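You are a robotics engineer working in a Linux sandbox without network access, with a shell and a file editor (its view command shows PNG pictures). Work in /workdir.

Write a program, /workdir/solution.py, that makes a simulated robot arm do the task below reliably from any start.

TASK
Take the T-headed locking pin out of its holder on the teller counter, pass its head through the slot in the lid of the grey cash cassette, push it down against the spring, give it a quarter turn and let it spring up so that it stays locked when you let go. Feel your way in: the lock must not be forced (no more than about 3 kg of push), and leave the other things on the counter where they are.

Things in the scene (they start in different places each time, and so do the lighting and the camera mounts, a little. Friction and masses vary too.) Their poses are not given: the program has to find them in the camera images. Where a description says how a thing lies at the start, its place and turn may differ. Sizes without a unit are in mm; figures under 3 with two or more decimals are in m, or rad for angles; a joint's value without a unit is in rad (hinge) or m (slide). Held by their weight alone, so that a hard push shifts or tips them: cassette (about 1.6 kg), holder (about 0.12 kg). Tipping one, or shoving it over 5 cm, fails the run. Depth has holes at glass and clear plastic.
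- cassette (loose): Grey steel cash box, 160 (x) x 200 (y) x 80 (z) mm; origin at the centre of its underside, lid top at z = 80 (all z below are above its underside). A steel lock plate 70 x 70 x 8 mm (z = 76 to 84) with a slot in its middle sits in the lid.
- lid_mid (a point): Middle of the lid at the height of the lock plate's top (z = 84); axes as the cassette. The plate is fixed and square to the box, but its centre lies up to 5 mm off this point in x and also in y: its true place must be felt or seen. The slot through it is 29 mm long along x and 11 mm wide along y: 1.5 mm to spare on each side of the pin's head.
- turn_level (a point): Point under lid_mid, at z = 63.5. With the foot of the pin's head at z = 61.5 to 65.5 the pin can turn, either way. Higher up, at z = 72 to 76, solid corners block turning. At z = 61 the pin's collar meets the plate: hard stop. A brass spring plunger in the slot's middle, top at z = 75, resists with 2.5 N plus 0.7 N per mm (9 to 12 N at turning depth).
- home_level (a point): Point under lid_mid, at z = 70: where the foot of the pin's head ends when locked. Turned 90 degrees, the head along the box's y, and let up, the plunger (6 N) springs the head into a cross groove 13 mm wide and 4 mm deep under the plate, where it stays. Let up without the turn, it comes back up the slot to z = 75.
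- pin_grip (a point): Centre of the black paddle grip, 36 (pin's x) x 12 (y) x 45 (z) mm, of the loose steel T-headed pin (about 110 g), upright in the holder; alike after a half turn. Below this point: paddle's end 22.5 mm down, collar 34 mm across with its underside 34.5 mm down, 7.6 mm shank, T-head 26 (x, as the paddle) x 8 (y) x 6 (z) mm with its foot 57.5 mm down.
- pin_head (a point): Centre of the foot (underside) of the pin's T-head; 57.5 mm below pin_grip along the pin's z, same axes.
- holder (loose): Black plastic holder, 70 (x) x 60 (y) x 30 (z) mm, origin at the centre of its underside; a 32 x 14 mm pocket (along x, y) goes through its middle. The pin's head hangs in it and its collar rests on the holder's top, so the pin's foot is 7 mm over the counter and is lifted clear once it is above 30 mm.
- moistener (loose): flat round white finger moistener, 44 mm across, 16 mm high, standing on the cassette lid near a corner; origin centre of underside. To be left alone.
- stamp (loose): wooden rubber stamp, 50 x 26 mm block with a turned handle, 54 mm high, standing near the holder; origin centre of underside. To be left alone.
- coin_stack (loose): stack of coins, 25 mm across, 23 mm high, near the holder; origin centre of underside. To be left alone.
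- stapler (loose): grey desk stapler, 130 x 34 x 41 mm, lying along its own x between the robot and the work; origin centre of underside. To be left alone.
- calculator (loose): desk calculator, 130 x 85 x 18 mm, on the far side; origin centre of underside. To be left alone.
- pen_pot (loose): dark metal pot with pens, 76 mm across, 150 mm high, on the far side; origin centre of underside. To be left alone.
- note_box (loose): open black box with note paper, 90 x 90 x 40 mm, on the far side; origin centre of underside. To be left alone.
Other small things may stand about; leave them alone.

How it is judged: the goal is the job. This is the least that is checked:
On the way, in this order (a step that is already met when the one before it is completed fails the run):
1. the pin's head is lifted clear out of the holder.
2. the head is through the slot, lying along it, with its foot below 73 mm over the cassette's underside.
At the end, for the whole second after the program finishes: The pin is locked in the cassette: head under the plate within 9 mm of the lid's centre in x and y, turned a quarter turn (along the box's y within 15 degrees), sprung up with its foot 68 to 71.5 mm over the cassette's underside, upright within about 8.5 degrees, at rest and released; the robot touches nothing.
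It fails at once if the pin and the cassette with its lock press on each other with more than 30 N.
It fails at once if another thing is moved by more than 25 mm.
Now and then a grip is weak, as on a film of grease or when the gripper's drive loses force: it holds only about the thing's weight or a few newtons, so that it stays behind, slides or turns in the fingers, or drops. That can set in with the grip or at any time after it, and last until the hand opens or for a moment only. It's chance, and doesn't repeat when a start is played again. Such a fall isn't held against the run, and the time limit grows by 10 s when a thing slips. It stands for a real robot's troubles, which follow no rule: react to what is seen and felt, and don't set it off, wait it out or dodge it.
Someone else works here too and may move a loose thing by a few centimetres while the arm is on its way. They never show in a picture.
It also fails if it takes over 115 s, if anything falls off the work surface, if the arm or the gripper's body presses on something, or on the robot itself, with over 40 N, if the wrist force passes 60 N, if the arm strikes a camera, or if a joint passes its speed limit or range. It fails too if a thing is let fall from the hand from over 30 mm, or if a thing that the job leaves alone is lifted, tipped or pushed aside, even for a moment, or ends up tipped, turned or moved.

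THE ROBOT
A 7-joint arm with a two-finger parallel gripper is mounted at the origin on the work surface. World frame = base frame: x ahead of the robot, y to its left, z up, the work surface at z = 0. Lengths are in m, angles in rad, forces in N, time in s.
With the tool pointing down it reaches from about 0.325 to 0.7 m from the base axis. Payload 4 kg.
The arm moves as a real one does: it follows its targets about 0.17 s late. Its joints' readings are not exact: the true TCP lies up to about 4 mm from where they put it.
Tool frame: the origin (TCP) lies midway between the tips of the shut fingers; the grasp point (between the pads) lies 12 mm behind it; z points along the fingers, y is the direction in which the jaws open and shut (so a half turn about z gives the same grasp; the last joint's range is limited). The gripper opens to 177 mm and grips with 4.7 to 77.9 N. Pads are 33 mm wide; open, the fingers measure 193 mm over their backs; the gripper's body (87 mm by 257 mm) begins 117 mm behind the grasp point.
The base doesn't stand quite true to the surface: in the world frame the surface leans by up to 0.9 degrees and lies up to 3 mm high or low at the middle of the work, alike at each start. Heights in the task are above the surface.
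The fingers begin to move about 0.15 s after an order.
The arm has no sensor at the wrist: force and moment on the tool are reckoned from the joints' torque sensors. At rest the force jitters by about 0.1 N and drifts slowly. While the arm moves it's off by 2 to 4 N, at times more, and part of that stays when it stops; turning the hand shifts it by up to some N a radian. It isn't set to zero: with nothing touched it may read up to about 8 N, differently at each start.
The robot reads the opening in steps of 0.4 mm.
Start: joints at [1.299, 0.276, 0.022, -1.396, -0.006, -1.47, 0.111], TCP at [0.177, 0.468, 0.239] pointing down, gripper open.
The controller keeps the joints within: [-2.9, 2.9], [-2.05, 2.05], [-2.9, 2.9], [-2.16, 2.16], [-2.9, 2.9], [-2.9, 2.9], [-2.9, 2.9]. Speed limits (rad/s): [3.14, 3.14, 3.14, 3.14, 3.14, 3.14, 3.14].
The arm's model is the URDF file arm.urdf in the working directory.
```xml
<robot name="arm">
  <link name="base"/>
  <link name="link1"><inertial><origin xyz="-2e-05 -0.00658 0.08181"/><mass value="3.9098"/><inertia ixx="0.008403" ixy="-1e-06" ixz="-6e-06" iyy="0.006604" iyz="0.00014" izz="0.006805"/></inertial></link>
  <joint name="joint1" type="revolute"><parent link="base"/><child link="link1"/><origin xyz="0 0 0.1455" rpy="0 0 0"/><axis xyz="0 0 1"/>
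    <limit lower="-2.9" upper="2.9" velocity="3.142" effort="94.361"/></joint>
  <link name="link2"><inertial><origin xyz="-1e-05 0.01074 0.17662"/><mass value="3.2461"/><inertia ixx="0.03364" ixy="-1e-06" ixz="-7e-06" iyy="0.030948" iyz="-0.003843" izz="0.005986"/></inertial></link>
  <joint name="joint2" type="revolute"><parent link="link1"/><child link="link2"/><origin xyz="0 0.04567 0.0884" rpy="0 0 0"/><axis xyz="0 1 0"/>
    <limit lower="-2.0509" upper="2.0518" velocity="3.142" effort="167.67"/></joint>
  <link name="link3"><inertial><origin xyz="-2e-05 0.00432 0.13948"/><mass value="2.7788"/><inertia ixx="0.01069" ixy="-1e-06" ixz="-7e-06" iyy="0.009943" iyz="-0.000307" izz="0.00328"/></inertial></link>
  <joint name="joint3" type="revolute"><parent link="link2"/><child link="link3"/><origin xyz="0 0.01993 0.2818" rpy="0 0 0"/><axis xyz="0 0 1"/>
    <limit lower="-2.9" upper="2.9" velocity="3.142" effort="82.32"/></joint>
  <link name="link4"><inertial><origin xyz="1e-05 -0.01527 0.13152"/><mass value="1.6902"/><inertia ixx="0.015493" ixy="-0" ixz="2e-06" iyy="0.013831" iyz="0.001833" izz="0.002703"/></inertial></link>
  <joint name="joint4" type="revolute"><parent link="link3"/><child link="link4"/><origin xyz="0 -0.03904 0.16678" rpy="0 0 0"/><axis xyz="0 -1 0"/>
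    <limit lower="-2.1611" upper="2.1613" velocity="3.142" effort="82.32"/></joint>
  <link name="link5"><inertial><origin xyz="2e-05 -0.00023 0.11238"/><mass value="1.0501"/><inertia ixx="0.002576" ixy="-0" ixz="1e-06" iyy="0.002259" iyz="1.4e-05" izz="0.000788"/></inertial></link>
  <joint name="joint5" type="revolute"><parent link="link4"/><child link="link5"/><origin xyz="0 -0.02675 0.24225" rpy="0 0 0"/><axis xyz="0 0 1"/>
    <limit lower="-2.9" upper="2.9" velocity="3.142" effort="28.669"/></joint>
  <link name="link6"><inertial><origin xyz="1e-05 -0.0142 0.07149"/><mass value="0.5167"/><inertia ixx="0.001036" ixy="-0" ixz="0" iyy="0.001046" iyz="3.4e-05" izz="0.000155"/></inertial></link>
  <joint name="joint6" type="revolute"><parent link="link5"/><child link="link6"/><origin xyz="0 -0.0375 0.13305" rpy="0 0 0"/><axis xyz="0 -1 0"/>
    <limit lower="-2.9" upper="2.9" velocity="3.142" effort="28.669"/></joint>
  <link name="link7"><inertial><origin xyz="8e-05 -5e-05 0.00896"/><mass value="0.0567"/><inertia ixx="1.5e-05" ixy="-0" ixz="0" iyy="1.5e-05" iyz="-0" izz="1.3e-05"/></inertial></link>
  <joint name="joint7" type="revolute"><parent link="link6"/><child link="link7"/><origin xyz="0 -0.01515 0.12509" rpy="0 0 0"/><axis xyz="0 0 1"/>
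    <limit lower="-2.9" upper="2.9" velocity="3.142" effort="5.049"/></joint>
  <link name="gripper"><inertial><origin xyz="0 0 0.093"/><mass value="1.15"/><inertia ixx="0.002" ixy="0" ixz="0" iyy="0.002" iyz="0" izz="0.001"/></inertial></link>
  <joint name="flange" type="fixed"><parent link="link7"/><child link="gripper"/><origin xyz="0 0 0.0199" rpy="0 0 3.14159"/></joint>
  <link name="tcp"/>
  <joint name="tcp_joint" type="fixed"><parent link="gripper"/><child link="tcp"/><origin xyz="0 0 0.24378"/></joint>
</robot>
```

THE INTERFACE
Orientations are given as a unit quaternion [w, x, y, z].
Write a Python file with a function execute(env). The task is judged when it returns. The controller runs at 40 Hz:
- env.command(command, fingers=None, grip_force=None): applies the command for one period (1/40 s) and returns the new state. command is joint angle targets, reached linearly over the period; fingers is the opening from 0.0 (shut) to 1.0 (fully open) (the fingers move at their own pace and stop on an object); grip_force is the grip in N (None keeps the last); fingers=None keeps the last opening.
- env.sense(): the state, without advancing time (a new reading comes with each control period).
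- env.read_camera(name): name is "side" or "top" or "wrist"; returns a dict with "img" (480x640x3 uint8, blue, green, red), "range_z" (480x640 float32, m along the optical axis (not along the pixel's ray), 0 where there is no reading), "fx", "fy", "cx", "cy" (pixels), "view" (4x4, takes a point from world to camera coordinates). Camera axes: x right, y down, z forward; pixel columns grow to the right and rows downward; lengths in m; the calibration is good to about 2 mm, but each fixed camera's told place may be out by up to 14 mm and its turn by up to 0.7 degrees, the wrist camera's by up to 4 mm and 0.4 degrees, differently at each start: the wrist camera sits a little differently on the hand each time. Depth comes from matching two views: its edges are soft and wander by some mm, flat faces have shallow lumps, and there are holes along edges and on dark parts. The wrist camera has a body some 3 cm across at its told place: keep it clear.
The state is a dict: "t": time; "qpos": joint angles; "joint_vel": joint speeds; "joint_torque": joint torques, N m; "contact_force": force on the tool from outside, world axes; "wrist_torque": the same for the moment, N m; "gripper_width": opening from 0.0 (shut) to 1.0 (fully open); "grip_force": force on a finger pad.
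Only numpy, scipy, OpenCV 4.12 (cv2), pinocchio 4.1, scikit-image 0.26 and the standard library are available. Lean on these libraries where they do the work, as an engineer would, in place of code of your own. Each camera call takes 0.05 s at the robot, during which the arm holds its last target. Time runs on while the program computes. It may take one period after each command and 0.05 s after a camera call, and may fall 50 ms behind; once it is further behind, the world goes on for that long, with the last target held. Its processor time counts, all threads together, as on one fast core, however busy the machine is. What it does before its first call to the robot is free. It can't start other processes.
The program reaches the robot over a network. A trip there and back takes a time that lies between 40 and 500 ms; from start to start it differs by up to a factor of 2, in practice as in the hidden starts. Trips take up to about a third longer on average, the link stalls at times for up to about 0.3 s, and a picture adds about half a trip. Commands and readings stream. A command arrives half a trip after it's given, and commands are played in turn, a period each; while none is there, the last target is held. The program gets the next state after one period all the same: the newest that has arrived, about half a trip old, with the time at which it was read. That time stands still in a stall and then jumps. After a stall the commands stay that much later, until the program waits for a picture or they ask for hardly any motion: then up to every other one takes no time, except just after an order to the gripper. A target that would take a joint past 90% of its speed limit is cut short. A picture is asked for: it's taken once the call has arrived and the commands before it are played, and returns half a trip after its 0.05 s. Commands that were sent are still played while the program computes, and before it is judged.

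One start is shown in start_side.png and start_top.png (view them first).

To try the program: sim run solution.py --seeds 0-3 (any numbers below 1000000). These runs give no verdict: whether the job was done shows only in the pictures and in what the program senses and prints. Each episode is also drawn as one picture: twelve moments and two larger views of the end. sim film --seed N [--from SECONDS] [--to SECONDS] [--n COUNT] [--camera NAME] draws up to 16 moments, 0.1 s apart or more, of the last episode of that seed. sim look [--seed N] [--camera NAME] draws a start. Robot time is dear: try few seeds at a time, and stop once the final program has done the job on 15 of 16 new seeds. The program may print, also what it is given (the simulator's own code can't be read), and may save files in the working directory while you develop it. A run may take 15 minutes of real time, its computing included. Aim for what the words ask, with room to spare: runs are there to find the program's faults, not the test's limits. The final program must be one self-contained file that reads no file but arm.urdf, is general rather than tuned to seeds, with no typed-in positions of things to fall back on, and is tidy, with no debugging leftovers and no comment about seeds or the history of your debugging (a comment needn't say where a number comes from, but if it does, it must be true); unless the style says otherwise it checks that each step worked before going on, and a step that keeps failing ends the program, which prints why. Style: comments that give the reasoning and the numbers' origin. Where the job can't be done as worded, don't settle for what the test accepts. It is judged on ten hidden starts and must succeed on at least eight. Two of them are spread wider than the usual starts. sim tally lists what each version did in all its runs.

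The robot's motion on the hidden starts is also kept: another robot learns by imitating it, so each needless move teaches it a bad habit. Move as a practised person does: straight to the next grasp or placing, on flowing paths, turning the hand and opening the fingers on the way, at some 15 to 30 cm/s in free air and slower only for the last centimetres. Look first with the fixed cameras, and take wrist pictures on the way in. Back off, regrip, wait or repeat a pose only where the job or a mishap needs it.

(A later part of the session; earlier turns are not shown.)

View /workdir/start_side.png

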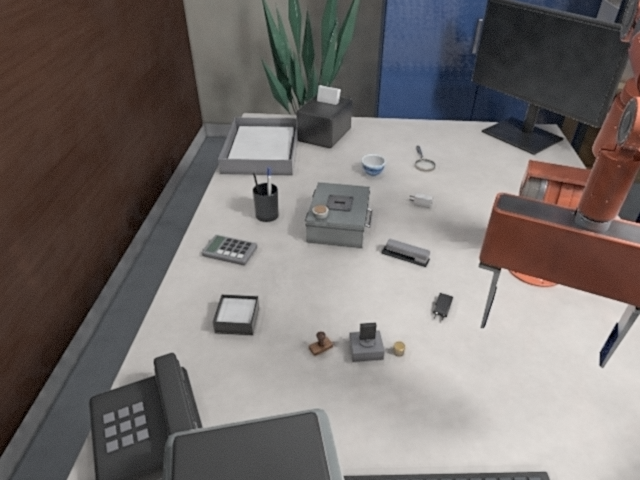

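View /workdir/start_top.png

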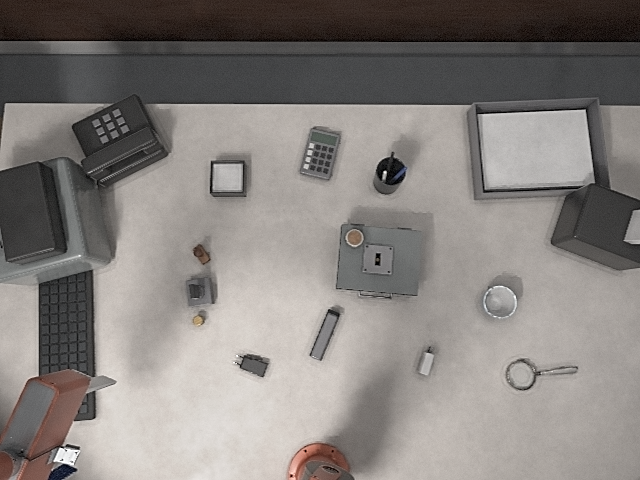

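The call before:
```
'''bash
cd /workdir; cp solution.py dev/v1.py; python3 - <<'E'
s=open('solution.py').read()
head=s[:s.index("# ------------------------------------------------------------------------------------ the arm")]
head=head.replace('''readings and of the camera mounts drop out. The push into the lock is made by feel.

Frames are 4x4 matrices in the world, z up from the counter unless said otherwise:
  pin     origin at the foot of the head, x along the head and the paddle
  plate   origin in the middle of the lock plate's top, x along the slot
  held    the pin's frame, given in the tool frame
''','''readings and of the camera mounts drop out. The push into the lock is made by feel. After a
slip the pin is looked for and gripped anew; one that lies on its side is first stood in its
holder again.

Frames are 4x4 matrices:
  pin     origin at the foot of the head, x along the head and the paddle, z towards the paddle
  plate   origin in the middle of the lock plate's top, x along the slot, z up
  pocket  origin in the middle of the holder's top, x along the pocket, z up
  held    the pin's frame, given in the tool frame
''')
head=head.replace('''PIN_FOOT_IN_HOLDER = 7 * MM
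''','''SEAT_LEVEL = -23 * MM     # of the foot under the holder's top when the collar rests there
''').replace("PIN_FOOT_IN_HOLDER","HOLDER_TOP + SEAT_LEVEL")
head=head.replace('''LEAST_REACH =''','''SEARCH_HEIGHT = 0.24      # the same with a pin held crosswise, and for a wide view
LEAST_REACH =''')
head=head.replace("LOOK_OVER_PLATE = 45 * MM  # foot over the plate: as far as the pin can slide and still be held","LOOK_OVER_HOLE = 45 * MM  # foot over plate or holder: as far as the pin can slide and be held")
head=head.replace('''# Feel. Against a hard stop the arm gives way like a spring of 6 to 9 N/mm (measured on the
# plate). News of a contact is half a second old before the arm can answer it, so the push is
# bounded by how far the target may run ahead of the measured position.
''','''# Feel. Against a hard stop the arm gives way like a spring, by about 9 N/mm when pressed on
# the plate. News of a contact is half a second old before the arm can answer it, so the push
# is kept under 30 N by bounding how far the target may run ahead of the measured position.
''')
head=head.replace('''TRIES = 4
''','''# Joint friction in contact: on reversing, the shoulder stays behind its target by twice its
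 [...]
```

View /workdir/dev/m.png

```text
11 0.7276885621776936 [0.561 0.076 0.025] 0.4783649444580078
   40 False 26.53511011316919
   48 False 26.53511011316919
   55 False 26.53511011316919
  pick (0, np.float64(0.046)) [ 0.6  -0.34  0.  ] -1.5707963267948966
   Mishap('ok') 0.044121503829956055
12 0.934993556351165 [ 0.464 -0.335  0.111] 0.40304017066955566
   40 False None
   48 False None
   55 False 152.7003738588933
  pick (0, np.float64(0.037)) [ 0.51 -0.1   0.  ] 1.5707963267948966
   Mishap('ok') 0.027244091033935547
13 0.8986912717605414 [0.645 0.135 0.019] 0.42483019828796387
   40 False None
   48 False None
   55 False None
   Failure('there is no room to stand the pin up') 1.1978480815887451
14 0.8762287992921326 [0.391 0.083 0.022] 0.47789478302001953
   40 True -24.2448237583999
   48 False -24.2448237583999
   55 False -24.2448237583999
   Failure("the fingers can't get at the pin where it lies") 0.001722574234008789
```

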